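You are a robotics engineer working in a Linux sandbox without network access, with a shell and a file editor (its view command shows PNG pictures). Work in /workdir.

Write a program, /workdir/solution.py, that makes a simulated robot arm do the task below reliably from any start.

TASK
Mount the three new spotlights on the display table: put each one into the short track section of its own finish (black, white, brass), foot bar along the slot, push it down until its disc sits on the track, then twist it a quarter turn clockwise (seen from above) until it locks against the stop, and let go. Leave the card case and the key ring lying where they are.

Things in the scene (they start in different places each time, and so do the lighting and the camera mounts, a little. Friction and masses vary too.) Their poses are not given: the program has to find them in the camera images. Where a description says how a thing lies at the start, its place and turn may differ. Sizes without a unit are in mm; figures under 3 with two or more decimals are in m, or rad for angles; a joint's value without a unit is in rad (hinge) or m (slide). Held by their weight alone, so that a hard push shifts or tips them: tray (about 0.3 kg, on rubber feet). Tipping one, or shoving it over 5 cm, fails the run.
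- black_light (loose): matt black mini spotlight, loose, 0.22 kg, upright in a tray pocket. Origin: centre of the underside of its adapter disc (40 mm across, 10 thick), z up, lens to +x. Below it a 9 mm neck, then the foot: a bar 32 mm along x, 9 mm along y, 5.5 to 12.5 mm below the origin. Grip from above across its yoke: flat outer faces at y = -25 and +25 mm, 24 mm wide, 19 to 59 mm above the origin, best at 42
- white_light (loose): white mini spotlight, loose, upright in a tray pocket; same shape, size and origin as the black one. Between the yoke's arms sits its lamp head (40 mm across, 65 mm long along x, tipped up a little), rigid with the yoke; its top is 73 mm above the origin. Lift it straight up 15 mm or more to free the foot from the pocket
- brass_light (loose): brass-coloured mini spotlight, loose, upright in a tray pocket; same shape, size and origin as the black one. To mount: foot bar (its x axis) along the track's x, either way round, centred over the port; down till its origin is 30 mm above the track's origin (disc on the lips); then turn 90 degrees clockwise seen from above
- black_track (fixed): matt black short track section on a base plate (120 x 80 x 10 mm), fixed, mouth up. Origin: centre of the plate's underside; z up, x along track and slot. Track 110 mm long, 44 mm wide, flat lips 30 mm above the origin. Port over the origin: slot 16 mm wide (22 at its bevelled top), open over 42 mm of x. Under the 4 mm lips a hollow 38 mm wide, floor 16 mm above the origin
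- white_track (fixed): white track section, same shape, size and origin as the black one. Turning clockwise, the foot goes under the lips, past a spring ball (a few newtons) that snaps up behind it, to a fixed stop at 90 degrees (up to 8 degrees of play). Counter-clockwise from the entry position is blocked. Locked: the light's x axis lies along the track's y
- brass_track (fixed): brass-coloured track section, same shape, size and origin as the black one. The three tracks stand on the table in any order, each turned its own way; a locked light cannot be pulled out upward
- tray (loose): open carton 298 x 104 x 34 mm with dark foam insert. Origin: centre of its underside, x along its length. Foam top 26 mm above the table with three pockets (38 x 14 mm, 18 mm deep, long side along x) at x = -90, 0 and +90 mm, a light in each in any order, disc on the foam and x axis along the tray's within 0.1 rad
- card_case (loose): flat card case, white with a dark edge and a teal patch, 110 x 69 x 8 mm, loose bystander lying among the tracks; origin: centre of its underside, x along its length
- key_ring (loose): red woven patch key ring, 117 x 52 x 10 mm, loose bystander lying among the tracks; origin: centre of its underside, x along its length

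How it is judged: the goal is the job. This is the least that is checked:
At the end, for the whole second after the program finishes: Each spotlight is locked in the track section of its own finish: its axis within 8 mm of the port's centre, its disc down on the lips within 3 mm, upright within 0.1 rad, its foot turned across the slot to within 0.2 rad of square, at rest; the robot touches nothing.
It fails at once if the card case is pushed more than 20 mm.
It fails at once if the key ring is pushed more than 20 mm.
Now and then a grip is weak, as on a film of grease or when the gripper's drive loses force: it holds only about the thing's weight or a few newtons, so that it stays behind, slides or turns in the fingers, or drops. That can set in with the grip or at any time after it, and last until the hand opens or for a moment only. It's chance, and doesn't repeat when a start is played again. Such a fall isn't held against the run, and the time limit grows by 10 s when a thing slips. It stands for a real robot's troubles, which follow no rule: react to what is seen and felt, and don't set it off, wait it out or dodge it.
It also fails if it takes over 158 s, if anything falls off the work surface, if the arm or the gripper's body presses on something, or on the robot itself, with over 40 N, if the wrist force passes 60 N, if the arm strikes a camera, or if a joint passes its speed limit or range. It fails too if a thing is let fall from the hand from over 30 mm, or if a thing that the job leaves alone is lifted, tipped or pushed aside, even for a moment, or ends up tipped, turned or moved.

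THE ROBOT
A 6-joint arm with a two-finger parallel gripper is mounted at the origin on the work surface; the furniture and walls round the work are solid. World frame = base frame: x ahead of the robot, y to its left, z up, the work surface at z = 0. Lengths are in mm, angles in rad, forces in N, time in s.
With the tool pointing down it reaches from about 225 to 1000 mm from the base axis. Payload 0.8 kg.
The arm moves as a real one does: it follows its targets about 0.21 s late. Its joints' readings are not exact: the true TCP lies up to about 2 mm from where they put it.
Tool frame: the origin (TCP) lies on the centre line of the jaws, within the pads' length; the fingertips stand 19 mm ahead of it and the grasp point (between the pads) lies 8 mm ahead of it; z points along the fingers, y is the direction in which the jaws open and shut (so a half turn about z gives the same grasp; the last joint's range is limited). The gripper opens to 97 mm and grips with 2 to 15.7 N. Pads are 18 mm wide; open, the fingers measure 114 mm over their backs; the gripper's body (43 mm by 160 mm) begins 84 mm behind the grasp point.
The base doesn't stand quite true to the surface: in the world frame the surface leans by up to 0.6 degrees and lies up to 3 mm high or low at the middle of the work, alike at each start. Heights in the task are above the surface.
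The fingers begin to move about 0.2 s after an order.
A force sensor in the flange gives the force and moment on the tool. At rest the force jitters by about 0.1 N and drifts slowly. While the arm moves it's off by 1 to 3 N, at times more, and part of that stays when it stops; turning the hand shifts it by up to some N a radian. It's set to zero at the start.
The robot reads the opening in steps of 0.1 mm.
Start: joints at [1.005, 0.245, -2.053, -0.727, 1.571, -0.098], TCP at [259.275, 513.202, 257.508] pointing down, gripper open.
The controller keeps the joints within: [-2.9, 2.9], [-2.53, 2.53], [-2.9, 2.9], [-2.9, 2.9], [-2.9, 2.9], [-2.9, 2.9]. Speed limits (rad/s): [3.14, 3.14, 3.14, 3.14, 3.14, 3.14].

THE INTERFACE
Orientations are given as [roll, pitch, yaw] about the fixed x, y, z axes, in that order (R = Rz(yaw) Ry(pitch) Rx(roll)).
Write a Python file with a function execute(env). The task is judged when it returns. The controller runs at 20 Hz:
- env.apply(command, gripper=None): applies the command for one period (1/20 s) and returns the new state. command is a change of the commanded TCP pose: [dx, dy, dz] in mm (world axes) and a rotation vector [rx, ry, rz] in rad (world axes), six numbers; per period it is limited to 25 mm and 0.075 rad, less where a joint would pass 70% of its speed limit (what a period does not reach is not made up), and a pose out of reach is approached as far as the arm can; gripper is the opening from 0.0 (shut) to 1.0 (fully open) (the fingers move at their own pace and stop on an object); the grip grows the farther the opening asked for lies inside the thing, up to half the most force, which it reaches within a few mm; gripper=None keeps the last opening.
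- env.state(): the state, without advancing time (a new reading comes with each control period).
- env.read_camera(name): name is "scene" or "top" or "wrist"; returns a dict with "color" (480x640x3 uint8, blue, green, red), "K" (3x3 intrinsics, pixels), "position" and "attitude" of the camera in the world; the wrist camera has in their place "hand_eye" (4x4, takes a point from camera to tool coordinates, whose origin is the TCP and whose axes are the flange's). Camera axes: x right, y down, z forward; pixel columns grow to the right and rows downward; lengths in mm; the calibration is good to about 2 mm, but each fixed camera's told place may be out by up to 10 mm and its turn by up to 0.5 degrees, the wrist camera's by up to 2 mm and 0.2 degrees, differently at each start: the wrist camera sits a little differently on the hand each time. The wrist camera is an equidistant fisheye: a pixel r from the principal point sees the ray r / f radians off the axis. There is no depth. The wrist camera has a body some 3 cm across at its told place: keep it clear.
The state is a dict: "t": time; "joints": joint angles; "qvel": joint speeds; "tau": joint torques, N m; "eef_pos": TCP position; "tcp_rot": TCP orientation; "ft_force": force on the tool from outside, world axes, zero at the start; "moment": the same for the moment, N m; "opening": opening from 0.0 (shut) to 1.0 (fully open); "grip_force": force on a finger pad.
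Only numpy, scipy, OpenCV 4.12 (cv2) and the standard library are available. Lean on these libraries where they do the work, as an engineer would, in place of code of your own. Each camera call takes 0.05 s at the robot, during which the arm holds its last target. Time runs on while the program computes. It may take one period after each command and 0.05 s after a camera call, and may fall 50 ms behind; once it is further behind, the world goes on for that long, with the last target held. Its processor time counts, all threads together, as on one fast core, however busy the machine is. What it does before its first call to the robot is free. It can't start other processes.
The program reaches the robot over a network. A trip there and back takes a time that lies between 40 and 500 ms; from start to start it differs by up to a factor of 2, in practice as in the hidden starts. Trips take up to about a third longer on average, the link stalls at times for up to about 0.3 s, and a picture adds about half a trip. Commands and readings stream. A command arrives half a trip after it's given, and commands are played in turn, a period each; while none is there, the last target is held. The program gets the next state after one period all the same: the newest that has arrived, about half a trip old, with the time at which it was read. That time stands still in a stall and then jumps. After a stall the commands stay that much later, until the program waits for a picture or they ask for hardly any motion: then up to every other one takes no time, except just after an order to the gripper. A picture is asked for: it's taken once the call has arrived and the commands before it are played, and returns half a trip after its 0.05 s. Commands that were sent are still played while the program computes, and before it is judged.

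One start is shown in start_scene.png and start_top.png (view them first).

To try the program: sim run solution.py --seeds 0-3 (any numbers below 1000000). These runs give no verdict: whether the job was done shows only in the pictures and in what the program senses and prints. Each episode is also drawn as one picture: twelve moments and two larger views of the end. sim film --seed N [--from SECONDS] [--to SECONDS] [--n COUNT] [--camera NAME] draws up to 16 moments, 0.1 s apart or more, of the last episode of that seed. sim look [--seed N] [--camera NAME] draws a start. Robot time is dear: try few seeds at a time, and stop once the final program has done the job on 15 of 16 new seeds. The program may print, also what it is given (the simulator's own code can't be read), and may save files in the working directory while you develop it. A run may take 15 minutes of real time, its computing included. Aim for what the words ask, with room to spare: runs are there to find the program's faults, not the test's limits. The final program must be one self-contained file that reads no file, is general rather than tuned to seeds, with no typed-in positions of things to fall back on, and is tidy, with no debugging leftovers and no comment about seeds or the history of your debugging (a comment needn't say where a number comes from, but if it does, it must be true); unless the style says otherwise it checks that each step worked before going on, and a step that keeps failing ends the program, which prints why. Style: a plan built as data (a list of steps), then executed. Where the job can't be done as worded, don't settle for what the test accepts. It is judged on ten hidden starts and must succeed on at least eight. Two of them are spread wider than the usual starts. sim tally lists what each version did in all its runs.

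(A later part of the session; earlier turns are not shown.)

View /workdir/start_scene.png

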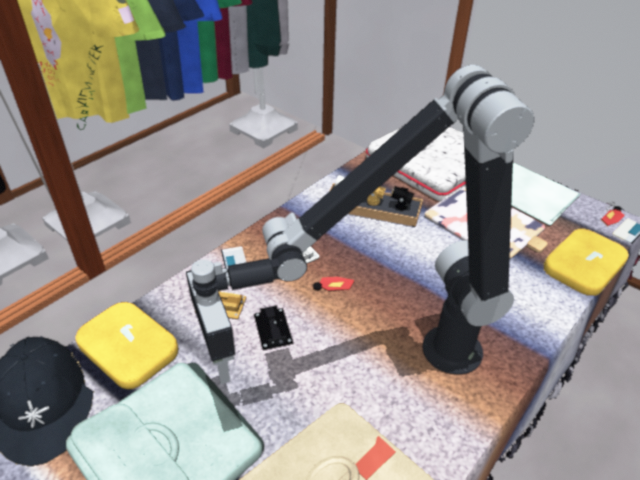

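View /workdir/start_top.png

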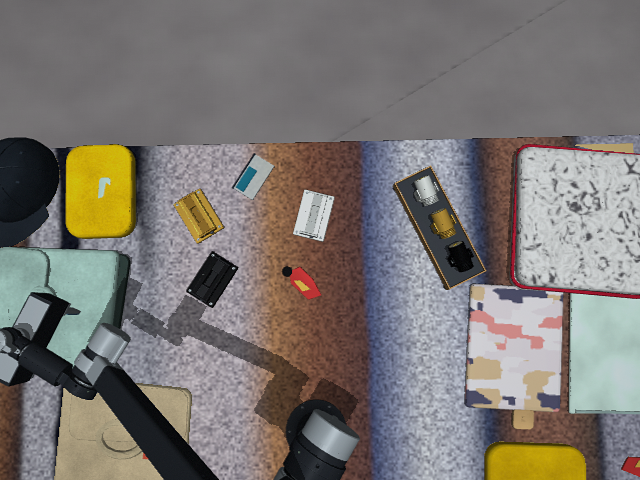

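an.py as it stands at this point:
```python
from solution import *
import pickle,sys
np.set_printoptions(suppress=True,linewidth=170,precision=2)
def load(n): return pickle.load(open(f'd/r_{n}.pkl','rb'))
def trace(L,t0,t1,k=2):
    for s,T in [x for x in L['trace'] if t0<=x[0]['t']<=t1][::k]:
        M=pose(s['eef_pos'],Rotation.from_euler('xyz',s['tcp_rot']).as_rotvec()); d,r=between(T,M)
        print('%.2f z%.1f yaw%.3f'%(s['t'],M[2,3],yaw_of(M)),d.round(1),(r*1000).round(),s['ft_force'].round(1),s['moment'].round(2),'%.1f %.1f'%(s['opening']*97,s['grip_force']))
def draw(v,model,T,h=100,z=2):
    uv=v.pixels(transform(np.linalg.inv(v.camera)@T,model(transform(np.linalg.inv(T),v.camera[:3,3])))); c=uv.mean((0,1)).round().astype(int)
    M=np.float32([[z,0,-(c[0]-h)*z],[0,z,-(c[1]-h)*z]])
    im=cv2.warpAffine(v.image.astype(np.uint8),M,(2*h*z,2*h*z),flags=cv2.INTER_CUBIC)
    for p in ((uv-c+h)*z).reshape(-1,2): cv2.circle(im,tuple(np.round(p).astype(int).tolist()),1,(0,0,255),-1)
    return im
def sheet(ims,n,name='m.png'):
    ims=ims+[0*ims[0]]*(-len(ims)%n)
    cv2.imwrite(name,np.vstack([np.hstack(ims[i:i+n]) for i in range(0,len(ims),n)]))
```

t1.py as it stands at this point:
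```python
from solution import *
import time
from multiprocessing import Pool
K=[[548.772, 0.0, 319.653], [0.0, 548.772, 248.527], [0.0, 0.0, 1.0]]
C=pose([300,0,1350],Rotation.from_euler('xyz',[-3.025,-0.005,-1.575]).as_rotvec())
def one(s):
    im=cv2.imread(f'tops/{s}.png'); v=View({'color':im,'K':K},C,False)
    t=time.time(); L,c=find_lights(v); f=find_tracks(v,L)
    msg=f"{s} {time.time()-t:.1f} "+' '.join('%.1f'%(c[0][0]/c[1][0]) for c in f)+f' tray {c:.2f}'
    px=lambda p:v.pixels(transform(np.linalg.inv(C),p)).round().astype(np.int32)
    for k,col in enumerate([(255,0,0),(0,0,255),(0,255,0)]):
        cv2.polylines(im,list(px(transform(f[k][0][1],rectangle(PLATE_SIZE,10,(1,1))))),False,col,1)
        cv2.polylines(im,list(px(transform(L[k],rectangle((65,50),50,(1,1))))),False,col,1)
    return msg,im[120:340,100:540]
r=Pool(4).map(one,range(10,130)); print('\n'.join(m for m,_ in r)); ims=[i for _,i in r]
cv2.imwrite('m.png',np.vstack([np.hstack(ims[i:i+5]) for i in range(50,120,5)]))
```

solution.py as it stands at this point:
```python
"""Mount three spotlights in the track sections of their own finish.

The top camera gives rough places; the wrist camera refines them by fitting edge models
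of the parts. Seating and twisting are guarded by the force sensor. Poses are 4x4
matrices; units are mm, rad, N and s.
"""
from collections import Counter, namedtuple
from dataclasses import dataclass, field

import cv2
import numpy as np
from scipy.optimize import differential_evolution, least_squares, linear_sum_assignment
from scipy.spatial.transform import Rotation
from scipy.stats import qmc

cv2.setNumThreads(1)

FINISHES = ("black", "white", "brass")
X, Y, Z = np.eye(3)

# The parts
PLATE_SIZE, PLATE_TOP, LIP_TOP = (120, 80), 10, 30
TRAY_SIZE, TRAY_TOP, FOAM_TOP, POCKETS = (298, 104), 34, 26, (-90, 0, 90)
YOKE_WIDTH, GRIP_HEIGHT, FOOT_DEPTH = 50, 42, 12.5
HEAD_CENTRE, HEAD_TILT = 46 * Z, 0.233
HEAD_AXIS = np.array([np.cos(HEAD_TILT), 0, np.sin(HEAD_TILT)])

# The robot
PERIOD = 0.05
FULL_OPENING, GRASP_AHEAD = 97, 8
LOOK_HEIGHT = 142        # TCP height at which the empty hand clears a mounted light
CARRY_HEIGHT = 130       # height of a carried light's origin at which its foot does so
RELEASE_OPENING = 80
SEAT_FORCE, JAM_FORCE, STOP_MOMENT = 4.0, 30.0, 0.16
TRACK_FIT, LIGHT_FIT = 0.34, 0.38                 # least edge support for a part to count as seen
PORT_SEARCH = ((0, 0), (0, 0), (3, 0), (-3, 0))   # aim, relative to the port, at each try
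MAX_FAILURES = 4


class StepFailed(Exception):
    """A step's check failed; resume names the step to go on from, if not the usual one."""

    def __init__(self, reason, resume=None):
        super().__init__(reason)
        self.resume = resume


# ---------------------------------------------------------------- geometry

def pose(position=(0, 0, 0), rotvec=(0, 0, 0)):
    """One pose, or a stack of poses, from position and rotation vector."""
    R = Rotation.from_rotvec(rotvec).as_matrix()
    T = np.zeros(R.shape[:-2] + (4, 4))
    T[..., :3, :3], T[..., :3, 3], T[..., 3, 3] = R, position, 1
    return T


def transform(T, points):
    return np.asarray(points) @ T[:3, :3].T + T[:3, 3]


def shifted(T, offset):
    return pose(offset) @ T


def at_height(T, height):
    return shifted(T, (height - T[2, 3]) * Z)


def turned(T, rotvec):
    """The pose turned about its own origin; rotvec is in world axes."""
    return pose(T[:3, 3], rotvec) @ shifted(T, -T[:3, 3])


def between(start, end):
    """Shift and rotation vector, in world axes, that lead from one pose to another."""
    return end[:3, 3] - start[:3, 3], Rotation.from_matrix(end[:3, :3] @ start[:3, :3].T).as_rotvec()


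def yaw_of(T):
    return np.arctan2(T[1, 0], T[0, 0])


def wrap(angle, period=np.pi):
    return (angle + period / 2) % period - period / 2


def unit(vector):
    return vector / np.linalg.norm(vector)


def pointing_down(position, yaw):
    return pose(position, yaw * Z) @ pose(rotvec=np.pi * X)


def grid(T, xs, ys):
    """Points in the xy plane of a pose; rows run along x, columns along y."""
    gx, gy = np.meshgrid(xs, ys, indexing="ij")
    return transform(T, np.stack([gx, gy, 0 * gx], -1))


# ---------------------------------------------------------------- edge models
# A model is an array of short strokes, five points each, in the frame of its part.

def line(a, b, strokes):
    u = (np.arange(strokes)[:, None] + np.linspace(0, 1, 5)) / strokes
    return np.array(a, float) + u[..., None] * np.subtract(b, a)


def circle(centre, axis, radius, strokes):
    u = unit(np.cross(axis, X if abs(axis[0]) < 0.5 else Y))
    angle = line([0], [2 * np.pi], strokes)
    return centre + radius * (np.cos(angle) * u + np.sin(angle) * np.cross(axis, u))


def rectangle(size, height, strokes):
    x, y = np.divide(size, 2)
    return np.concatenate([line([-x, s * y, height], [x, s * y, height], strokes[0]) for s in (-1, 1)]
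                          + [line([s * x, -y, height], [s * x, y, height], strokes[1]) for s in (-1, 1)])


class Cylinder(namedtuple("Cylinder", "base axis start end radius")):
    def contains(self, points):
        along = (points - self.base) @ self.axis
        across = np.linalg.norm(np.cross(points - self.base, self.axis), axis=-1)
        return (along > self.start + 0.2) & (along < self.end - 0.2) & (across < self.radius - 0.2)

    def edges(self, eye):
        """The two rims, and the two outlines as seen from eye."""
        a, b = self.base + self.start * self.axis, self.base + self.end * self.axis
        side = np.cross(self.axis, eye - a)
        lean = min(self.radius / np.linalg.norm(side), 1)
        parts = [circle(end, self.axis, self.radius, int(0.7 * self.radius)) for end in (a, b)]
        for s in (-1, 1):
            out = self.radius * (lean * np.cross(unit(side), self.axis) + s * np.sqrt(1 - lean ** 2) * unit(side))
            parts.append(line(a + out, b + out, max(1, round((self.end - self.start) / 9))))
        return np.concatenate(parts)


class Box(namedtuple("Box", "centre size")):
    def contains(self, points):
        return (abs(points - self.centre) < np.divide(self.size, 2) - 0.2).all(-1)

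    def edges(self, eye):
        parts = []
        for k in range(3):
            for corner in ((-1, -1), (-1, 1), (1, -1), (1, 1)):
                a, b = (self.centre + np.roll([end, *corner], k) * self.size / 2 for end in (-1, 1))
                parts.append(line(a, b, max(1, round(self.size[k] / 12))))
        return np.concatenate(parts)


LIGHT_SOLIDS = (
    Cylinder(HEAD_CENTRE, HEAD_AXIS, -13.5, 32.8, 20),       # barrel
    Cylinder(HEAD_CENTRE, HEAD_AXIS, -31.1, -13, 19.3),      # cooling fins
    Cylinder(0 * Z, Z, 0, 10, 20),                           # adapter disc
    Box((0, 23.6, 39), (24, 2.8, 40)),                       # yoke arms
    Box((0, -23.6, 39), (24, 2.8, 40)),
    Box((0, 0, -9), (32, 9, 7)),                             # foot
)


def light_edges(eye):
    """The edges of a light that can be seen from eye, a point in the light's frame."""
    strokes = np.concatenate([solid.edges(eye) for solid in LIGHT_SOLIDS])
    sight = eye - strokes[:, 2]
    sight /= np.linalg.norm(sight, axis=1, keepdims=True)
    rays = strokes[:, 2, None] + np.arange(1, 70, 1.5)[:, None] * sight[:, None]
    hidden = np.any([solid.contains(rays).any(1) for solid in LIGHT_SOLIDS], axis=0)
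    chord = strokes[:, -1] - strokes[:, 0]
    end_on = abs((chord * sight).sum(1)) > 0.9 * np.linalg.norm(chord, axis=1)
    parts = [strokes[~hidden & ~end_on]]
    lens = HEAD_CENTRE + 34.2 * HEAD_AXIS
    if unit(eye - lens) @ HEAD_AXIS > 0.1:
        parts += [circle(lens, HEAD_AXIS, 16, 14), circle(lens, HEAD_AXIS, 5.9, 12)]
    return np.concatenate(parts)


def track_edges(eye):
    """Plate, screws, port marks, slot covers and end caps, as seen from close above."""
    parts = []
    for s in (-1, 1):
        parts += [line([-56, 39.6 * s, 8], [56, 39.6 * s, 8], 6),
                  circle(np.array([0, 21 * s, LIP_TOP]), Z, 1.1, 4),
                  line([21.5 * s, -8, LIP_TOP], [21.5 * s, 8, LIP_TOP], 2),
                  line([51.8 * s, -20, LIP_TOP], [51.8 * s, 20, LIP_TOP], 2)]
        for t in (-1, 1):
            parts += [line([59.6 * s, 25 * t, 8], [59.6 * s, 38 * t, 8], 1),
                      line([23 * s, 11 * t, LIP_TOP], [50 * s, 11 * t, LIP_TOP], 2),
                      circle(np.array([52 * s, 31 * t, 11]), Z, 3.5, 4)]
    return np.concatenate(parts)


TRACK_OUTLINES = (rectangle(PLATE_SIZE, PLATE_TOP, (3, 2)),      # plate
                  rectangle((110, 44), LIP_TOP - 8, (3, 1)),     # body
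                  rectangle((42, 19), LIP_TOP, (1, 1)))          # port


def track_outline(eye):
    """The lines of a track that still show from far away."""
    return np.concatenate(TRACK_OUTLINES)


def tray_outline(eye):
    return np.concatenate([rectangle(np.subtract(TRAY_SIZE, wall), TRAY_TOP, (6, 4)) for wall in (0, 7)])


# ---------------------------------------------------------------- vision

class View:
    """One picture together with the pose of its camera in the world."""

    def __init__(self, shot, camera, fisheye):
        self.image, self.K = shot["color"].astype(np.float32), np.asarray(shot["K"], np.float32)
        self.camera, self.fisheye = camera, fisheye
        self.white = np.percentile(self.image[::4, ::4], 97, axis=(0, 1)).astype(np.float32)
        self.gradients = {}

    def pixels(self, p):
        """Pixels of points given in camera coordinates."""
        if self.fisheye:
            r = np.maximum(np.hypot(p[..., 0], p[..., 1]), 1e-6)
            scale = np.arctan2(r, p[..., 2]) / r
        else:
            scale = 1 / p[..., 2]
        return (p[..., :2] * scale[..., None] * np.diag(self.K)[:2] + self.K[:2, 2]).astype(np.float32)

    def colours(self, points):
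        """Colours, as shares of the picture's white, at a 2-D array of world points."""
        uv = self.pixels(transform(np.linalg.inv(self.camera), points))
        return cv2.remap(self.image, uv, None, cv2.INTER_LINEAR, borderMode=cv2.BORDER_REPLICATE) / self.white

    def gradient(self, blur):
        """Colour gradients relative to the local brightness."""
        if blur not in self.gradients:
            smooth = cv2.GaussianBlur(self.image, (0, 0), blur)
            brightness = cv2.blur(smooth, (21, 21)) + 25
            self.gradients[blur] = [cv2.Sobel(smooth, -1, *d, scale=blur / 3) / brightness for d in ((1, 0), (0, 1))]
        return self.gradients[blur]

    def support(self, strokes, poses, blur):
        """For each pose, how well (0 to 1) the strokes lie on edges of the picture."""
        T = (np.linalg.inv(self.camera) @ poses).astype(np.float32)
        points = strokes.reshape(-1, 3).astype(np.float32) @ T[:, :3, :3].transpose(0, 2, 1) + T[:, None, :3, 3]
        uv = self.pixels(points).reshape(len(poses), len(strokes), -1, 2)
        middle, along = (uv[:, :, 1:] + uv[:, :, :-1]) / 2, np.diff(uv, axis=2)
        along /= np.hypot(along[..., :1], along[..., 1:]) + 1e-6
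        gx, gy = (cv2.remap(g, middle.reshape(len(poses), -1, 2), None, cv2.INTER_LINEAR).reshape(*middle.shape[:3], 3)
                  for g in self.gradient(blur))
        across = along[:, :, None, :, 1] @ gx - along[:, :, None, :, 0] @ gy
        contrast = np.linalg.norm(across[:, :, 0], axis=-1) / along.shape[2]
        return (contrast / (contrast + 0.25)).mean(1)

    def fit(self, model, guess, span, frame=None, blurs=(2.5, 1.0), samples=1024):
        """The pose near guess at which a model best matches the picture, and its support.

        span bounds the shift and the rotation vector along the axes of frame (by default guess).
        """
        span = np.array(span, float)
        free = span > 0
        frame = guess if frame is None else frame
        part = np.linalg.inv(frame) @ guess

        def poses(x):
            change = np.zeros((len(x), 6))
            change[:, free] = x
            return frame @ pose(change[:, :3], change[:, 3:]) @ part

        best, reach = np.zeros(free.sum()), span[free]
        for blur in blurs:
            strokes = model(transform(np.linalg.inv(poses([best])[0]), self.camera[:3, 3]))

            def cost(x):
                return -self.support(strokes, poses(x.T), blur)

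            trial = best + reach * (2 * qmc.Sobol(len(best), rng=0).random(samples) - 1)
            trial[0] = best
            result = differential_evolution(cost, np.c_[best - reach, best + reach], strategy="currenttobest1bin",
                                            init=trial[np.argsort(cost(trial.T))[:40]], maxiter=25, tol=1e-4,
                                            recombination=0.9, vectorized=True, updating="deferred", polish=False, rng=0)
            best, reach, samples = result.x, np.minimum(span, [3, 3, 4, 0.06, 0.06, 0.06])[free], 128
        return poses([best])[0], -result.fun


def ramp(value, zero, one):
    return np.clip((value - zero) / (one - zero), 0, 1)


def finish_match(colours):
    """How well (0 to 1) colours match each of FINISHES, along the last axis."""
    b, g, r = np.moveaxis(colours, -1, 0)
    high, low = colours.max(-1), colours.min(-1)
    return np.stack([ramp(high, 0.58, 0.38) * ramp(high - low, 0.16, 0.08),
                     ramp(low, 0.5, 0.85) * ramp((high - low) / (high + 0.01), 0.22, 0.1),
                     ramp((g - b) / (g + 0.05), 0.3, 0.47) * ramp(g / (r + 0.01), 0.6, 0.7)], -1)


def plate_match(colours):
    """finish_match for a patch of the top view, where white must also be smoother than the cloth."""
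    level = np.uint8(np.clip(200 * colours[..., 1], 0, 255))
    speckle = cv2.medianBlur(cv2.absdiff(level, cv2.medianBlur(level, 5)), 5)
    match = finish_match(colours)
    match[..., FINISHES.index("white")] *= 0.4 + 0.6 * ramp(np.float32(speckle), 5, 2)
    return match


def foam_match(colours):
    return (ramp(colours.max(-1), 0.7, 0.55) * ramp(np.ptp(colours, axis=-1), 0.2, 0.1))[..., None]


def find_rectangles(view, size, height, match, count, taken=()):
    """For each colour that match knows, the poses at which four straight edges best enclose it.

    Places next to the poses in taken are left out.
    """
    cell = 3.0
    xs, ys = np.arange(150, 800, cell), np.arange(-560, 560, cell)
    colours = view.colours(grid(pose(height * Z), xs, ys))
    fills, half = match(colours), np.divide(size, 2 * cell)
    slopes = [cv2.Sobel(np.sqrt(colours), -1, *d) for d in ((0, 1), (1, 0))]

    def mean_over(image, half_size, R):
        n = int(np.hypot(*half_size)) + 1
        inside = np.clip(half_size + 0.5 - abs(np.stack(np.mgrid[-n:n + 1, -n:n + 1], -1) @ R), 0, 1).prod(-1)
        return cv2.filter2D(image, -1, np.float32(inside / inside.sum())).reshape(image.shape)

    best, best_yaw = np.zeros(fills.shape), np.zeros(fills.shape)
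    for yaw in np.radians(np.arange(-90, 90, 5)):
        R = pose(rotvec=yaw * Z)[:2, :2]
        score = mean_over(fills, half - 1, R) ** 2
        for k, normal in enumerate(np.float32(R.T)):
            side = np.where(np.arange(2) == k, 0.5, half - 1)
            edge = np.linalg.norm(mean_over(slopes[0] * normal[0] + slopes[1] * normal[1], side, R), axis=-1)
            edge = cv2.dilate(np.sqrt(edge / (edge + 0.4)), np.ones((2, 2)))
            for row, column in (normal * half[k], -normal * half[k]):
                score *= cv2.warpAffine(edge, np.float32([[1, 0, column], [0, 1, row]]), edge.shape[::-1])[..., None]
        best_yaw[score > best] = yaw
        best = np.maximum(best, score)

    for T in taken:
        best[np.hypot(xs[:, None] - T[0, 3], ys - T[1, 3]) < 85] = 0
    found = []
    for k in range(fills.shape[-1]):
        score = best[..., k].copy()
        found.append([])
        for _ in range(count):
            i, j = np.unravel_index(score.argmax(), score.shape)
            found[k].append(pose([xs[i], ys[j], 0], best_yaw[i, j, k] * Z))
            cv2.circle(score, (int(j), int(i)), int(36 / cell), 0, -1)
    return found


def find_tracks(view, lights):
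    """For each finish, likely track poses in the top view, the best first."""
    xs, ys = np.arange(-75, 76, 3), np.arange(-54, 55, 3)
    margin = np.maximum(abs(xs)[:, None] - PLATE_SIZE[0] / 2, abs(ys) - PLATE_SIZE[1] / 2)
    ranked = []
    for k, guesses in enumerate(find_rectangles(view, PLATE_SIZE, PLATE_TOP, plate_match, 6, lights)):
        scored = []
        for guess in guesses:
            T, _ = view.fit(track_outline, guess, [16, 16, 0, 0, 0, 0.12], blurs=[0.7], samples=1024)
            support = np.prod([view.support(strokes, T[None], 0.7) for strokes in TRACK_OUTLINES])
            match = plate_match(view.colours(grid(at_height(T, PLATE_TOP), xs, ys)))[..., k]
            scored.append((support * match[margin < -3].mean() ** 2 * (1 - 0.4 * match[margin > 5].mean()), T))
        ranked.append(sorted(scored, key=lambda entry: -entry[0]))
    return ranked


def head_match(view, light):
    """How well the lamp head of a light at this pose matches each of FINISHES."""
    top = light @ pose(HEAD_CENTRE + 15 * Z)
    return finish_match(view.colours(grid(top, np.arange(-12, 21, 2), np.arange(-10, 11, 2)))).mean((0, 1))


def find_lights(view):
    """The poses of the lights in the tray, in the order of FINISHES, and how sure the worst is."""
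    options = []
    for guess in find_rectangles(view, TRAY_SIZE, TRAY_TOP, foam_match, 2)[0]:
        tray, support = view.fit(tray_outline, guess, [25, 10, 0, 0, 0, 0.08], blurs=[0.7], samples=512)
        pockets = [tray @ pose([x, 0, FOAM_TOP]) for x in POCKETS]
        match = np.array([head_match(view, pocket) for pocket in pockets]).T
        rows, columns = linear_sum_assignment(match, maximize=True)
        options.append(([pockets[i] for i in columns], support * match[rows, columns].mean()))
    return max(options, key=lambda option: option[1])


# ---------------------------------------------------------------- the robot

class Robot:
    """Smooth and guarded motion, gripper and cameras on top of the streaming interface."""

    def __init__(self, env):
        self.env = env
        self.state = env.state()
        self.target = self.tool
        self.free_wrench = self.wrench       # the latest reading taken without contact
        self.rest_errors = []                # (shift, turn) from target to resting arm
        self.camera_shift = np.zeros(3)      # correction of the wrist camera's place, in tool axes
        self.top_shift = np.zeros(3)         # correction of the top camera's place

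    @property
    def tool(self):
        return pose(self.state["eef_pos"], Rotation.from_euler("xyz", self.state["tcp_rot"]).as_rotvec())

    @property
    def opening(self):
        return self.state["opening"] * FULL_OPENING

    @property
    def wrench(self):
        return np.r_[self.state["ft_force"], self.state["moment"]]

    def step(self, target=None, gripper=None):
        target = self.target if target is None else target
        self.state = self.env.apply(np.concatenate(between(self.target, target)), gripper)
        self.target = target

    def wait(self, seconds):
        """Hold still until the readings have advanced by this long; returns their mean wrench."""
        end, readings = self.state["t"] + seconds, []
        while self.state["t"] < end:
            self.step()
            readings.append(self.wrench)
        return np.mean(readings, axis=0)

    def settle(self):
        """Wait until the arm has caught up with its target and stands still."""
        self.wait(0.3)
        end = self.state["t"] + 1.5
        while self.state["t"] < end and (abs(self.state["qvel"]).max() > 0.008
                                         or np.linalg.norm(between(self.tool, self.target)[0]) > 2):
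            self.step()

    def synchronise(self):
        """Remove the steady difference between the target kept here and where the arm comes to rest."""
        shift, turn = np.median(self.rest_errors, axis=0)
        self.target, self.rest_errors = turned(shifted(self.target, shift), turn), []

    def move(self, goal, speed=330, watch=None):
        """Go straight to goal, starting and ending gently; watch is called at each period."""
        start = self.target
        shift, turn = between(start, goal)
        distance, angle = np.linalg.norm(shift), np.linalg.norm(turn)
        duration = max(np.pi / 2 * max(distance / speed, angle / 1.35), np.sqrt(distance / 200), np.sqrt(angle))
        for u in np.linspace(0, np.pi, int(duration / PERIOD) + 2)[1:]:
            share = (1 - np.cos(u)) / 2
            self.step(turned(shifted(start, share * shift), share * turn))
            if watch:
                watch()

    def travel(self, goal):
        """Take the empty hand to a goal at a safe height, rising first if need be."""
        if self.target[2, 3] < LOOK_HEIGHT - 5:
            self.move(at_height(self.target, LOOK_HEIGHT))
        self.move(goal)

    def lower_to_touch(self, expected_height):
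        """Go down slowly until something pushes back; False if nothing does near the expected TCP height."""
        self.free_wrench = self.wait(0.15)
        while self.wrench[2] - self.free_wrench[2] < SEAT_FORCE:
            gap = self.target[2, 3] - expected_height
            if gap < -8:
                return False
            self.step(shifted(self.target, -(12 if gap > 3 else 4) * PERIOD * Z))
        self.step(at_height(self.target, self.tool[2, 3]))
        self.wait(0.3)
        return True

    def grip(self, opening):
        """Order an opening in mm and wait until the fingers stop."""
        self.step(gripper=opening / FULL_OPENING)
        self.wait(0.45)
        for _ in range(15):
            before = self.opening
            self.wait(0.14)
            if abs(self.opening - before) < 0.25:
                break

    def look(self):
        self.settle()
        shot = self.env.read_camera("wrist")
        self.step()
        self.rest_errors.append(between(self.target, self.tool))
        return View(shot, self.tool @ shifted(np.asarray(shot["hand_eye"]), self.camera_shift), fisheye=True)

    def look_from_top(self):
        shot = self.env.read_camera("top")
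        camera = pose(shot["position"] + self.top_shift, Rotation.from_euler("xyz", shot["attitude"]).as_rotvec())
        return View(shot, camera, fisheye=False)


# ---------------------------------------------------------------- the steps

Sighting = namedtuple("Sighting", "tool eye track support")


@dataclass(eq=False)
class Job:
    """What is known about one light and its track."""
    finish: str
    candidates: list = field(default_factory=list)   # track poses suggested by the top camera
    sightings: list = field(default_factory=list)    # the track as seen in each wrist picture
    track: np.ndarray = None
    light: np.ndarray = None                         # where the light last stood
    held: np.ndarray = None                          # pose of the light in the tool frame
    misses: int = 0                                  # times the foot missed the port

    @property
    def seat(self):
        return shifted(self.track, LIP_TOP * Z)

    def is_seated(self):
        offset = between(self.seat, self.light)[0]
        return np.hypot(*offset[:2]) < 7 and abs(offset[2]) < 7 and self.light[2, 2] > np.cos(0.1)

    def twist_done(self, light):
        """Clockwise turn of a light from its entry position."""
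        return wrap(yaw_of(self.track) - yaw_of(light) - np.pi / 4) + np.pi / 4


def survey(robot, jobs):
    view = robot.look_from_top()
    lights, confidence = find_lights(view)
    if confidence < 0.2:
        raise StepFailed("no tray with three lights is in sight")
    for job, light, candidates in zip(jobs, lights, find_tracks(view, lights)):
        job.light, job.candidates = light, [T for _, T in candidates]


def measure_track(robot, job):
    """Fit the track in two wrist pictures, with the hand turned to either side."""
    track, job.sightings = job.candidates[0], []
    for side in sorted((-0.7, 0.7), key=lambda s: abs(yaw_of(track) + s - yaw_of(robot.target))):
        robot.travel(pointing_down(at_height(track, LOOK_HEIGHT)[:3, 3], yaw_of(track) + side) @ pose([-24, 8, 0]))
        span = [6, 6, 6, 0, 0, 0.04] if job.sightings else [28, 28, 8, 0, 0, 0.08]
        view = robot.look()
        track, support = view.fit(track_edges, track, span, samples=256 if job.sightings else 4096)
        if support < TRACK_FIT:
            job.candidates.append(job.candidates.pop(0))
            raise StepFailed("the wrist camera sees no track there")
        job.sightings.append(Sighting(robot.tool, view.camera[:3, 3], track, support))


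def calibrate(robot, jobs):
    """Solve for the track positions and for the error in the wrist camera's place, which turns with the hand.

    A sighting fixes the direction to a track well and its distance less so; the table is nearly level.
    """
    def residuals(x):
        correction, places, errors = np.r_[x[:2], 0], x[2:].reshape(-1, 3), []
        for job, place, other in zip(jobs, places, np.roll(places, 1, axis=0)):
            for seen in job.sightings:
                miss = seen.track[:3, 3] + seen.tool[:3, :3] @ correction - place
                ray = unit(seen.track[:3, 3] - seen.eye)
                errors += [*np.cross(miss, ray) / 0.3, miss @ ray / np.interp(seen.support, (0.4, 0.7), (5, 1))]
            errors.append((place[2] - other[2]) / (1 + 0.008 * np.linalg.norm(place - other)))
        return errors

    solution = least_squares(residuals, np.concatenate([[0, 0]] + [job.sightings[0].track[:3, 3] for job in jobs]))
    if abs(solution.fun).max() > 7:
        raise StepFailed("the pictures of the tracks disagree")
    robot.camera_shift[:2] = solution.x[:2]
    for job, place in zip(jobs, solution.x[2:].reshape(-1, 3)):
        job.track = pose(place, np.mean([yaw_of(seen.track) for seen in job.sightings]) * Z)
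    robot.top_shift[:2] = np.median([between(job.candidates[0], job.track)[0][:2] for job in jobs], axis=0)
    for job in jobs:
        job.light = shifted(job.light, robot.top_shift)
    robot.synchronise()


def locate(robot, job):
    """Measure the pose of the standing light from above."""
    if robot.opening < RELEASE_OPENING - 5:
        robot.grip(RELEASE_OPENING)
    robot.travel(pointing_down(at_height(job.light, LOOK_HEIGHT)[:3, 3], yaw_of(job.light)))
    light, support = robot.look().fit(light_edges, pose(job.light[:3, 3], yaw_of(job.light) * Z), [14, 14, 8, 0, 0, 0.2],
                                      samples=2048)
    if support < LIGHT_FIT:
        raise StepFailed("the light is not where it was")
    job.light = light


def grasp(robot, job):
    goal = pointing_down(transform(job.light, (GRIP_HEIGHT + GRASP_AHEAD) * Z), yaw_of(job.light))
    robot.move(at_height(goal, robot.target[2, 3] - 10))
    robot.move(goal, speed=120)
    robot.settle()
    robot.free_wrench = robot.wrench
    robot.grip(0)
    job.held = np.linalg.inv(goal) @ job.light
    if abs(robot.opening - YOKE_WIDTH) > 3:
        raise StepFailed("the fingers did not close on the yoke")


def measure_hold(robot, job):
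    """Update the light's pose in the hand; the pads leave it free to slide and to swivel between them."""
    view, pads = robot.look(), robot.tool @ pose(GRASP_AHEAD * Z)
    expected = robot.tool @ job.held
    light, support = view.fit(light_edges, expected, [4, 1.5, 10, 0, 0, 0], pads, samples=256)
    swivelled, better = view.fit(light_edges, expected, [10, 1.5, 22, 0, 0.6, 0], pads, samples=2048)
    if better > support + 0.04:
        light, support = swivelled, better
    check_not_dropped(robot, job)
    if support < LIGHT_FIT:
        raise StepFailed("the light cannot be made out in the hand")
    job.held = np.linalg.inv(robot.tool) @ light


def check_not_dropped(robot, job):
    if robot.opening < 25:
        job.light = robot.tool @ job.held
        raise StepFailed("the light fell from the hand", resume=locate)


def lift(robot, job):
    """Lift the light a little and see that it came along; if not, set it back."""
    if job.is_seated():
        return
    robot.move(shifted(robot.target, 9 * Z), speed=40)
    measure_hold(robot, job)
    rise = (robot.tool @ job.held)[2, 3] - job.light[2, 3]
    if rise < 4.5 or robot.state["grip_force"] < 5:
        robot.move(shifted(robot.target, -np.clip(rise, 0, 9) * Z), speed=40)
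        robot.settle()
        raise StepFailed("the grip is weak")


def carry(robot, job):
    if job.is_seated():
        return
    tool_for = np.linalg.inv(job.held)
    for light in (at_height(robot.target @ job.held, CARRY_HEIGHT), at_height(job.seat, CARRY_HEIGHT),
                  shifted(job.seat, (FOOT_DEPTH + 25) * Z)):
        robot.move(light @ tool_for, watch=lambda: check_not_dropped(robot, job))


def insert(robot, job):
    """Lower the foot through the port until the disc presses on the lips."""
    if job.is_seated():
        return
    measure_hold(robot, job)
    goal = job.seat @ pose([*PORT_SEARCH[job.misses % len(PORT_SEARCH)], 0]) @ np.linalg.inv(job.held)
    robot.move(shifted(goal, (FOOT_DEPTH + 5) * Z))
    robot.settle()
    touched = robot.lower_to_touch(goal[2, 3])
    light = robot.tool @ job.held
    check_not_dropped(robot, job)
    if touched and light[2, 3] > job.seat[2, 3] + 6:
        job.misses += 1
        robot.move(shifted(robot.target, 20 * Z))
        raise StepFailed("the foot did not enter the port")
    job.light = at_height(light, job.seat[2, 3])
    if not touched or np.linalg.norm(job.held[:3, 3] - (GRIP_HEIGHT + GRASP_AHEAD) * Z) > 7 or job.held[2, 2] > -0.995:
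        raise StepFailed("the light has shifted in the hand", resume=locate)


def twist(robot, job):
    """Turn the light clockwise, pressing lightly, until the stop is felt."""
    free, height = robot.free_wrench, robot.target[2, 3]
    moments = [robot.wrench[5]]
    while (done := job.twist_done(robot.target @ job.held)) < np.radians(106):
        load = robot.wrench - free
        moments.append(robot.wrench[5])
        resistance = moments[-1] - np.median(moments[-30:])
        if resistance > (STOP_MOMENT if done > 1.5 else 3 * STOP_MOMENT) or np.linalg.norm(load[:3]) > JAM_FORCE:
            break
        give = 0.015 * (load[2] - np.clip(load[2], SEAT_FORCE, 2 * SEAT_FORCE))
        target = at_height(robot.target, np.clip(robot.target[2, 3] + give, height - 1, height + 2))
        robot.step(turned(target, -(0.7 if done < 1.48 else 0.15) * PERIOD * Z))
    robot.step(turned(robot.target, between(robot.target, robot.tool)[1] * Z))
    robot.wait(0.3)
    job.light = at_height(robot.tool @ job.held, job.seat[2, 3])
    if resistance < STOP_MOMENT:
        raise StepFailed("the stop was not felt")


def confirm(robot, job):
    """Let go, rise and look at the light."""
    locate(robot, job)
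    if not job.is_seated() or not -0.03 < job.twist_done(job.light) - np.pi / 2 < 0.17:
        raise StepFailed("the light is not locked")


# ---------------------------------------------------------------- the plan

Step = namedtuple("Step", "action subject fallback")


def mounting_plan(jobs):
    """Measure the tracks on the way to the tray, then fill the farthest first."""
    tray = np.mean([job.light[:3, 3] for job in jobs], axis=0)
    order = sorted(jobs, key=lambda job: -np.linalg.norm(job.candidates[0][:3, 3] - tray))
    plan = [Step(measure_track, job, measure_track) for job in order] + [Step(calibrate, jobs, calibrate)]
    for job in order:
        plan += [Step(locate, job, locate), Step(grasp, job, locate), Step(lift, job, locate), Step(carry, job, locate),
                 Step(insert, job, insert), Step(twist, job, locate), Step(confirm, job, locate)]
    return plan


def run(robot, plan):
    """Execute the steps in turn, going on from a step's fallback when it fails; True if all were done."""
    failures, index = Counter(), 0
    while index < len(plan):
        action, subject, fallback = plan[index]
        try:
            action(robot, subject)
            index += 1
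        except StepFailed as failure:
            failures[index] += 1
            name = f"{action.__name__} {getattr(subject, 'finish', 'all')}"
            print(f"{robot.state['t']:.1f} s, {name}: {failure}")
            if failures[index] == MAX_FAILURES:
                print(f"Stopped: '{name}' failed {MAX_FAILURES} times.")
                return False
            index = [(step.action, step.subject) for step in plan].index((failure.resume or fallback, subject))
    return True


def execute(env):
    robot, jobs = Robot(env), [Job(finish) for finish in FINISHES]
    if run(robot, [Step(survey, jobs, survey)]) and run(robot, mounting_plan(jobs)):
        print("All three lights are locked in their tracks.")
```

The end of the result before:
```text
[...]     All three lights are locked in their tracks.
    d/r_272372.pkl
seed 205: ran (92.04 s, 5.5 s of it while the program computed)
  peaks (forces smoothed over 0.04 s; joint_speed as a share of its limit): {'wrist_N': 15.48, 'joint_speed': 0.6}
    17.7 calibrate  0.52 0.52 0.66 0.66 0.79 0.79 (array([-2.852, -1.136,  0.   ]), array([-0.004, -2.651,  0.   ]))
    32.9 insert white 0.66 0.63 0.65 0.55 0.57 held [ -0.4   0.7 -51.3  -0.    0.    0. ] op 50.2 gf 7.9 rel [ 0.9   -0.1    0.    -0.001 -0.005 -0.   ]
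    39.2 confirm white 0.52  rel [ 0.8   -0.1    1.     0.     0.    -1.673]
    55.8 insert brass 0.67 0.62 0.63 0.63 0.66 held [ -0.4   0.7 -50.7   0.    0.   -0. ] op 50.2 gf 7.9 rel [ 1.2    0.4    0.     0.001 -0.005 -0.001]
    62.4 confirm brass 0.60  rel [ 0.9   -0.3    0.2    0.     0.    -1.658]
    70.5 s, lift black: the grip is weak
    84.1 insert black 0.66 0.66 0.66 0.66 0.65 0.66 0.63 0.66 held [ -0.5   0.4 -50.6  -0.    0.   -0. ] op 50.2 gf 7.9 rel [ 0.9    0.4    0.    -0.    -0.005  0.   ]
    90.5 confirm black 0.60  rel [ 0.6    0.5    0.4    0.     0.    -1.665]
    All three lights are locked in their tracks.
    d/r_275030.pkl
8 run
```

```bash
cd /workdir; cat > t5.py <<'E'
from an import *
K=[[548.772, 0.0, 319.653], [0.0, 548.772, 248.527], [0.0, 0.0, 1.0]]
C=pose([300,0,1350],Rotation.from_euler('xyz',[-3.025,-0.005,-1.575]).as_rotvec())
vs=[View(*load(314342)['fits'][0][:3])]+[View({'color':cv2.imread(f'tops/{s}.png'),'K':K},C,False) for s in (64,105,57,32,58)]
ims=[]
for v in vs:
    c=v.colours(grid(pose(10*Z),np.arange(150,800,3.),np.arange(-560,560,3.))); m=plate_match(c)
    im=np.uint8(np.clip(c*230,0,255)); r=find_tracks(v,find_lights(v)[0])
    print([(round(float(s),4),T[:2,3].round()) for s,T in r[1][:4]])
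    for k in (0,1):
      for i,(s,T) in enumerate(r[k]): cv2.putText(im,str(i),(int((T[1,3]+560)/3)-3,int((T[0,3]-150)/3)+3),0,.35,(255*(1-k),0,255*k))
    ims+=[im,cv2.cvtColor(np.uint8(m[...,1]*255),8)]
sheet([cv2.resize(i,None,fx=1.3,fy=1.3) for i in ims],4)
E
python3 t5.py
```

View /workdir/m.png

```text
[(0.0062, array([603., 332.])), (0.0054, array([658., 334.])), (0.004, array([ 309., -456.])), (0.0021, array([ 681., -304.]))]
[(0.0153, array([595., 300.])), (0.0061, array([211., 519.])), (0.0043, array([ 273., -462.])), (0.004, array([ 628., -366.]))]
[(0.0189, array([566., 225.])), (0.0181, array([208., 519.])), (0.0107, array([525., 232.])), (0.0053, array([ 310., -523.]))]
[(0.02, array([615., 286.])), (0.011, array([577., 281.])), (0.0041, array([ 278., -464.])), (0.0024, array([ 226., -435.]))]
[(0.0188, array([393., 156.])), (0.0046, array([ 279., -396.])), (0.0034, array([ 282., -493.])), (0.0028, array([ 647., -234.]))]
[(0.0179, array([387., 268.])), (0.0058, array([ 288., -466.])), (0.0039, array([ 300., -415.])), (0.0033, array([ 211., -397.]))]
```

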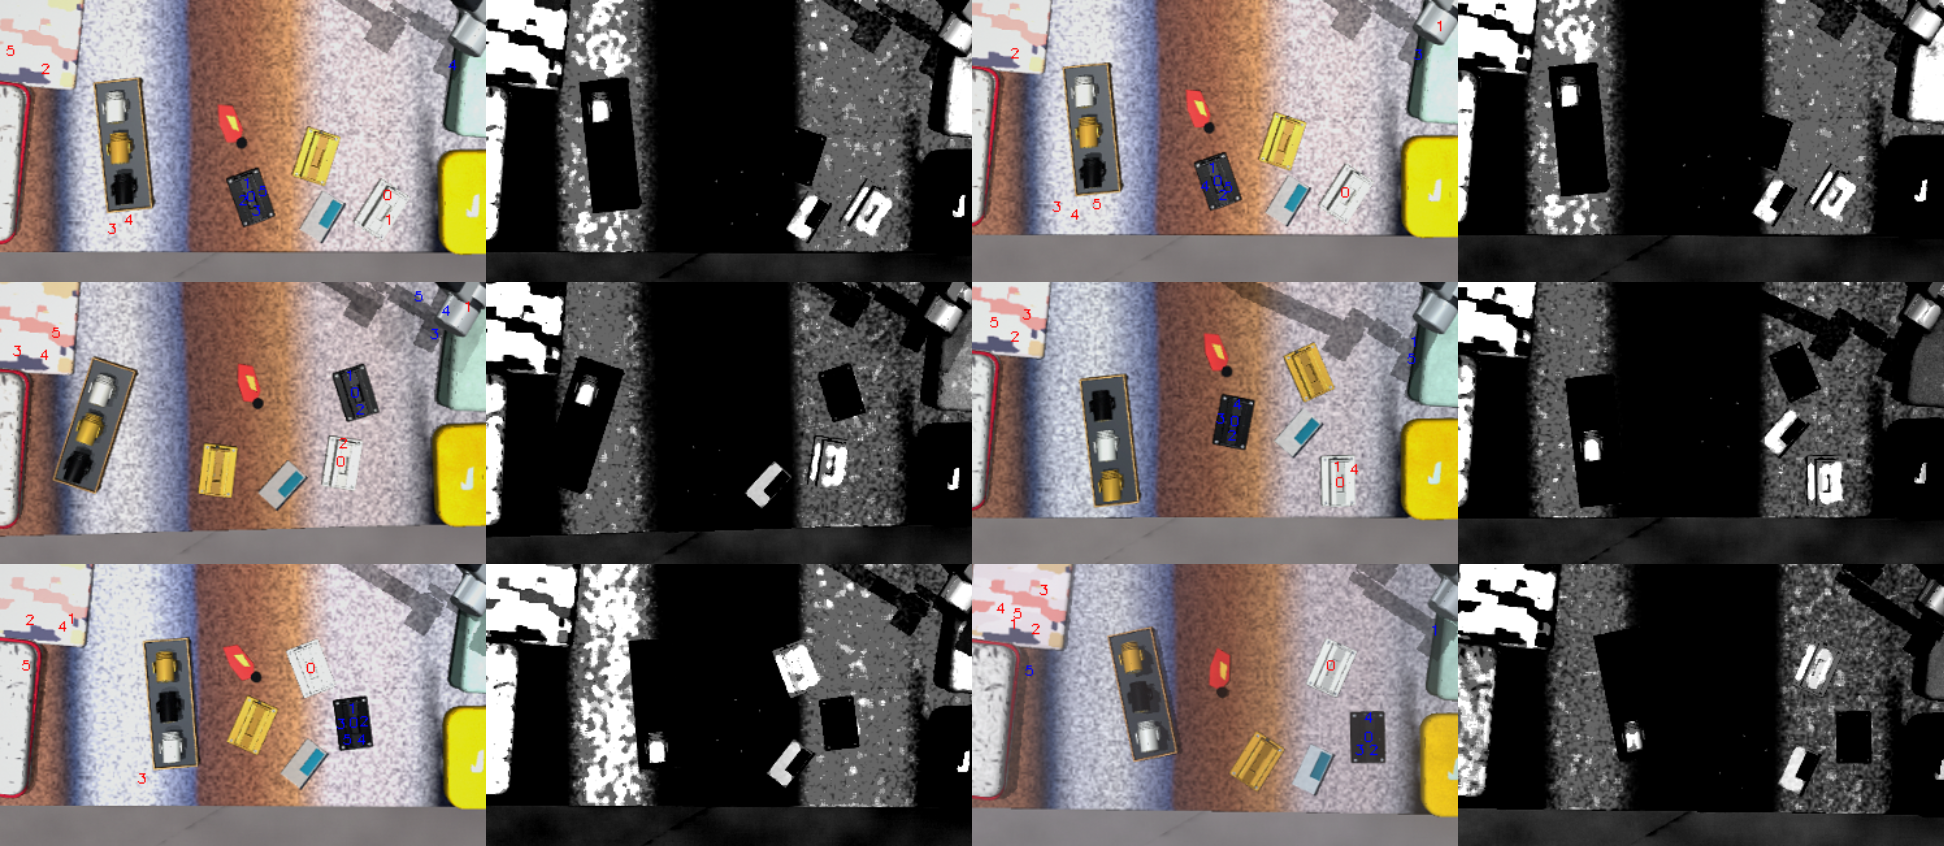

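```bash
cd /workdir; cat > ed.py <<'E'
s=open('solution.py').read()
def r(a,b):
    global s
    assert a in s,a
    s=s.replace(a,b); open('solution.py','w').write(s)
def span(a,b,new):
    r(s[s.index(a):s.index(b)],new)
E
python3 - <<'E'
from ed import *
r("np.sqrt(edge / (edge + 0.4))","np.sqrt((edge + 0.15) / (edge + 0.6))")
r("xs, ys = np.arange(150, 800, cell), np.arange(-560, 560, cell)","xs, ys = (np.arange(low - 100, high + 100, cell) for low, high in WORK_AREA)")
r("    for T in taken:","    best *= np.outer(xs == xs.clip(*WORK_AREA[0]), ys == ys.clip(*WORK_AREA[1]))[..., None]\n    for T in taken:")
r("PERIOD = 0.05\n","PERIOD = 0.05\nWORK_AREA = ((240, 740), (-450, 450))   # x and y range in which parts are looked for\n")
r("plate_match, 6,","plate_match, 8,"); r("[16, 16, 0, 0, 0, 0.12], blurs=[0.7], samples=1024","[20, 20, 0, 0, 0, 0.15], blurs=[0.7], samples=2048")
span("def measure_track","def calibrate",'''def measure_track(robot, job):
    """Fit the track in two wrist pictures, with the hand turned to either side."""
    track, job.sightings = job.candidates[0], []
    for side in sorted((-0.7, 0.7), key=lambda s: abs(yaw_of(track) + s - yaw_of(robot.target))):
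        robot.travel(pointing_down(at_height(track, LOOK_HEIGHT)[:3, 3], yaw_of(track) + side) @ pose([-24, 8, 0]))
        view = robot.look()
        searches = [([8, 8, 6, 0, 0, 0.04], 512), ([28, 28, 8, 0, 0, 0.08], 4096), ([65, 65, 6, 0, 0, 0.2], 16384)]
        fits = []
        for span, samples in searches[not job.sightings:]:
            fits.append(view.fit(track_edges, track, span, samples=samples))
            if fits[-1][1] > TRACK_FIT + 0.08:
                break
        track, support = max(fits, key=lambda fit: fit[1])
        if support < TRACK_FIT:
            job.candidates.append(job.candidates.pop(0))
            raise StepFailed("the wrist camera sees no track there")
        job.sightings.append(Sighting(robot.tool, view.camera[:3, 3], track, support))
    if np.hypot(*between(job.sightings[0].track, track)[0][:2]) > 8:
        job.candidates.insert(0, at_height(track, 0))
        raise StepFailed("the two pictures disagree")


''')
E
sed -i 's/    t=time.time(); L,c/    v.camera=shifted(C,np.random.RandomState(s).uniform(-2,2,3)); t=time.time(); L,c/' t1.py
OPENBLAS_NUM_THREADS=1 python3 t1.py > o.txt; for k in 3 4 5 7; do sort -n -k$k o.txt | head -3; echo; done; cp m.png m2.png; python3 t5.py; python3 -c "
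from an import *
import time
for f in load(314342)['fits']:
  if f[3]=='track_edges':
    t=time.time();T,s=View(*f[:3]).fit(track_edges,f[4],[65,65,6,0,0,.2],samples=16384); print(f[4][:3,3],yaw_of(f[4]),f[6],T[:3,3],yaw_of(T),s,time.time()-t)"
```

View /workdir/m2.png

```text
127 3.3 1.0 3.1 3.0 tray 0.64
55 3.3 1.3 5.2 4.6 tray 0.68
10 3.4 1.5 3.1 3.7 tray 0.64

106 3.2 2.6 1.1 4.8 tray 0.63
40 3.3 1.8 1.7 5.5 tray 0.62
105 3.1 6.3 1.8 4.1 tray 0.69

58 3.3 1.9 2.5 2.5 tray 0.63
63 3.2 2.1 3.8 2.7 tray 0.57
128 3.2 4.5 2.6 2.9 tray 0.69

20 3.3 4.1 6.5 4.2 tray 0.45
71 3.2 1.6 5.6 4.6 tray 0.51
41 3.4 2.6 3.1 4.5 tray 0.53

[(0.0183, array([635., 321.])), (0.0056, array([658., 334.])), (0.0042, array([ 322., -441.])), (0.0023, array([ 321., -291.]))]
[(0.0153, array([595., 300.])), (0.0063, array([567., 315.])), (0.005, array([621., 316.])), (0.0044, array([ 293., -453.]))]
[(0.0192, array([566., 225.])), (0.0107, array([525., 232.])), (0.0056, array([609., 219.])), (0.0054, array([ 338., -460.]))]
[(0.0351, array([609., 286.])), (0.0117, array([576., 285.])), (0.006, array([ 296., -442.])), (0.0034, array([578., 320.]))]
[(0.0185, array([393., 156.])), (0.0048, array([ 306., -417.])), (0.0031, array([ 531., -230.])), (0.0024, array([ 617., -227.]))]
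[(0.0179, array([387., 268.])), (0.0075, array([403., 260.])), (0.0069, array([374., 275.])), (0.005, array([ 314., -416.]))]
[602.73 332.     0.  ] -0.5172047347659444 0.22502589225769043 [593.56 409.33  -4.32] -0.2737789875450987 0.2746155560016632 0.5433242321014404
[658.28 334.2    0.  ] -0.5788473890196105 0.2906360328197479 [647.04 401.7    3.51] -0.37231147320005986 0.3068271279335022 0.3683347702026367
[ 309.26 -455.87    0.  ] 1.477339705808919 0.257323682308197 [ 333.76 -521.97   -2.32] 1.304480341362913 0.30719542503356934 0.35448503494262695
[ 680.81 -303.54    0.  ] -1.3699800989235926 0.25124555826187134 [ 643.59 -271.41    7.04] -1.6240385078824562 0.2958000600337982 0.3569810390472412
```

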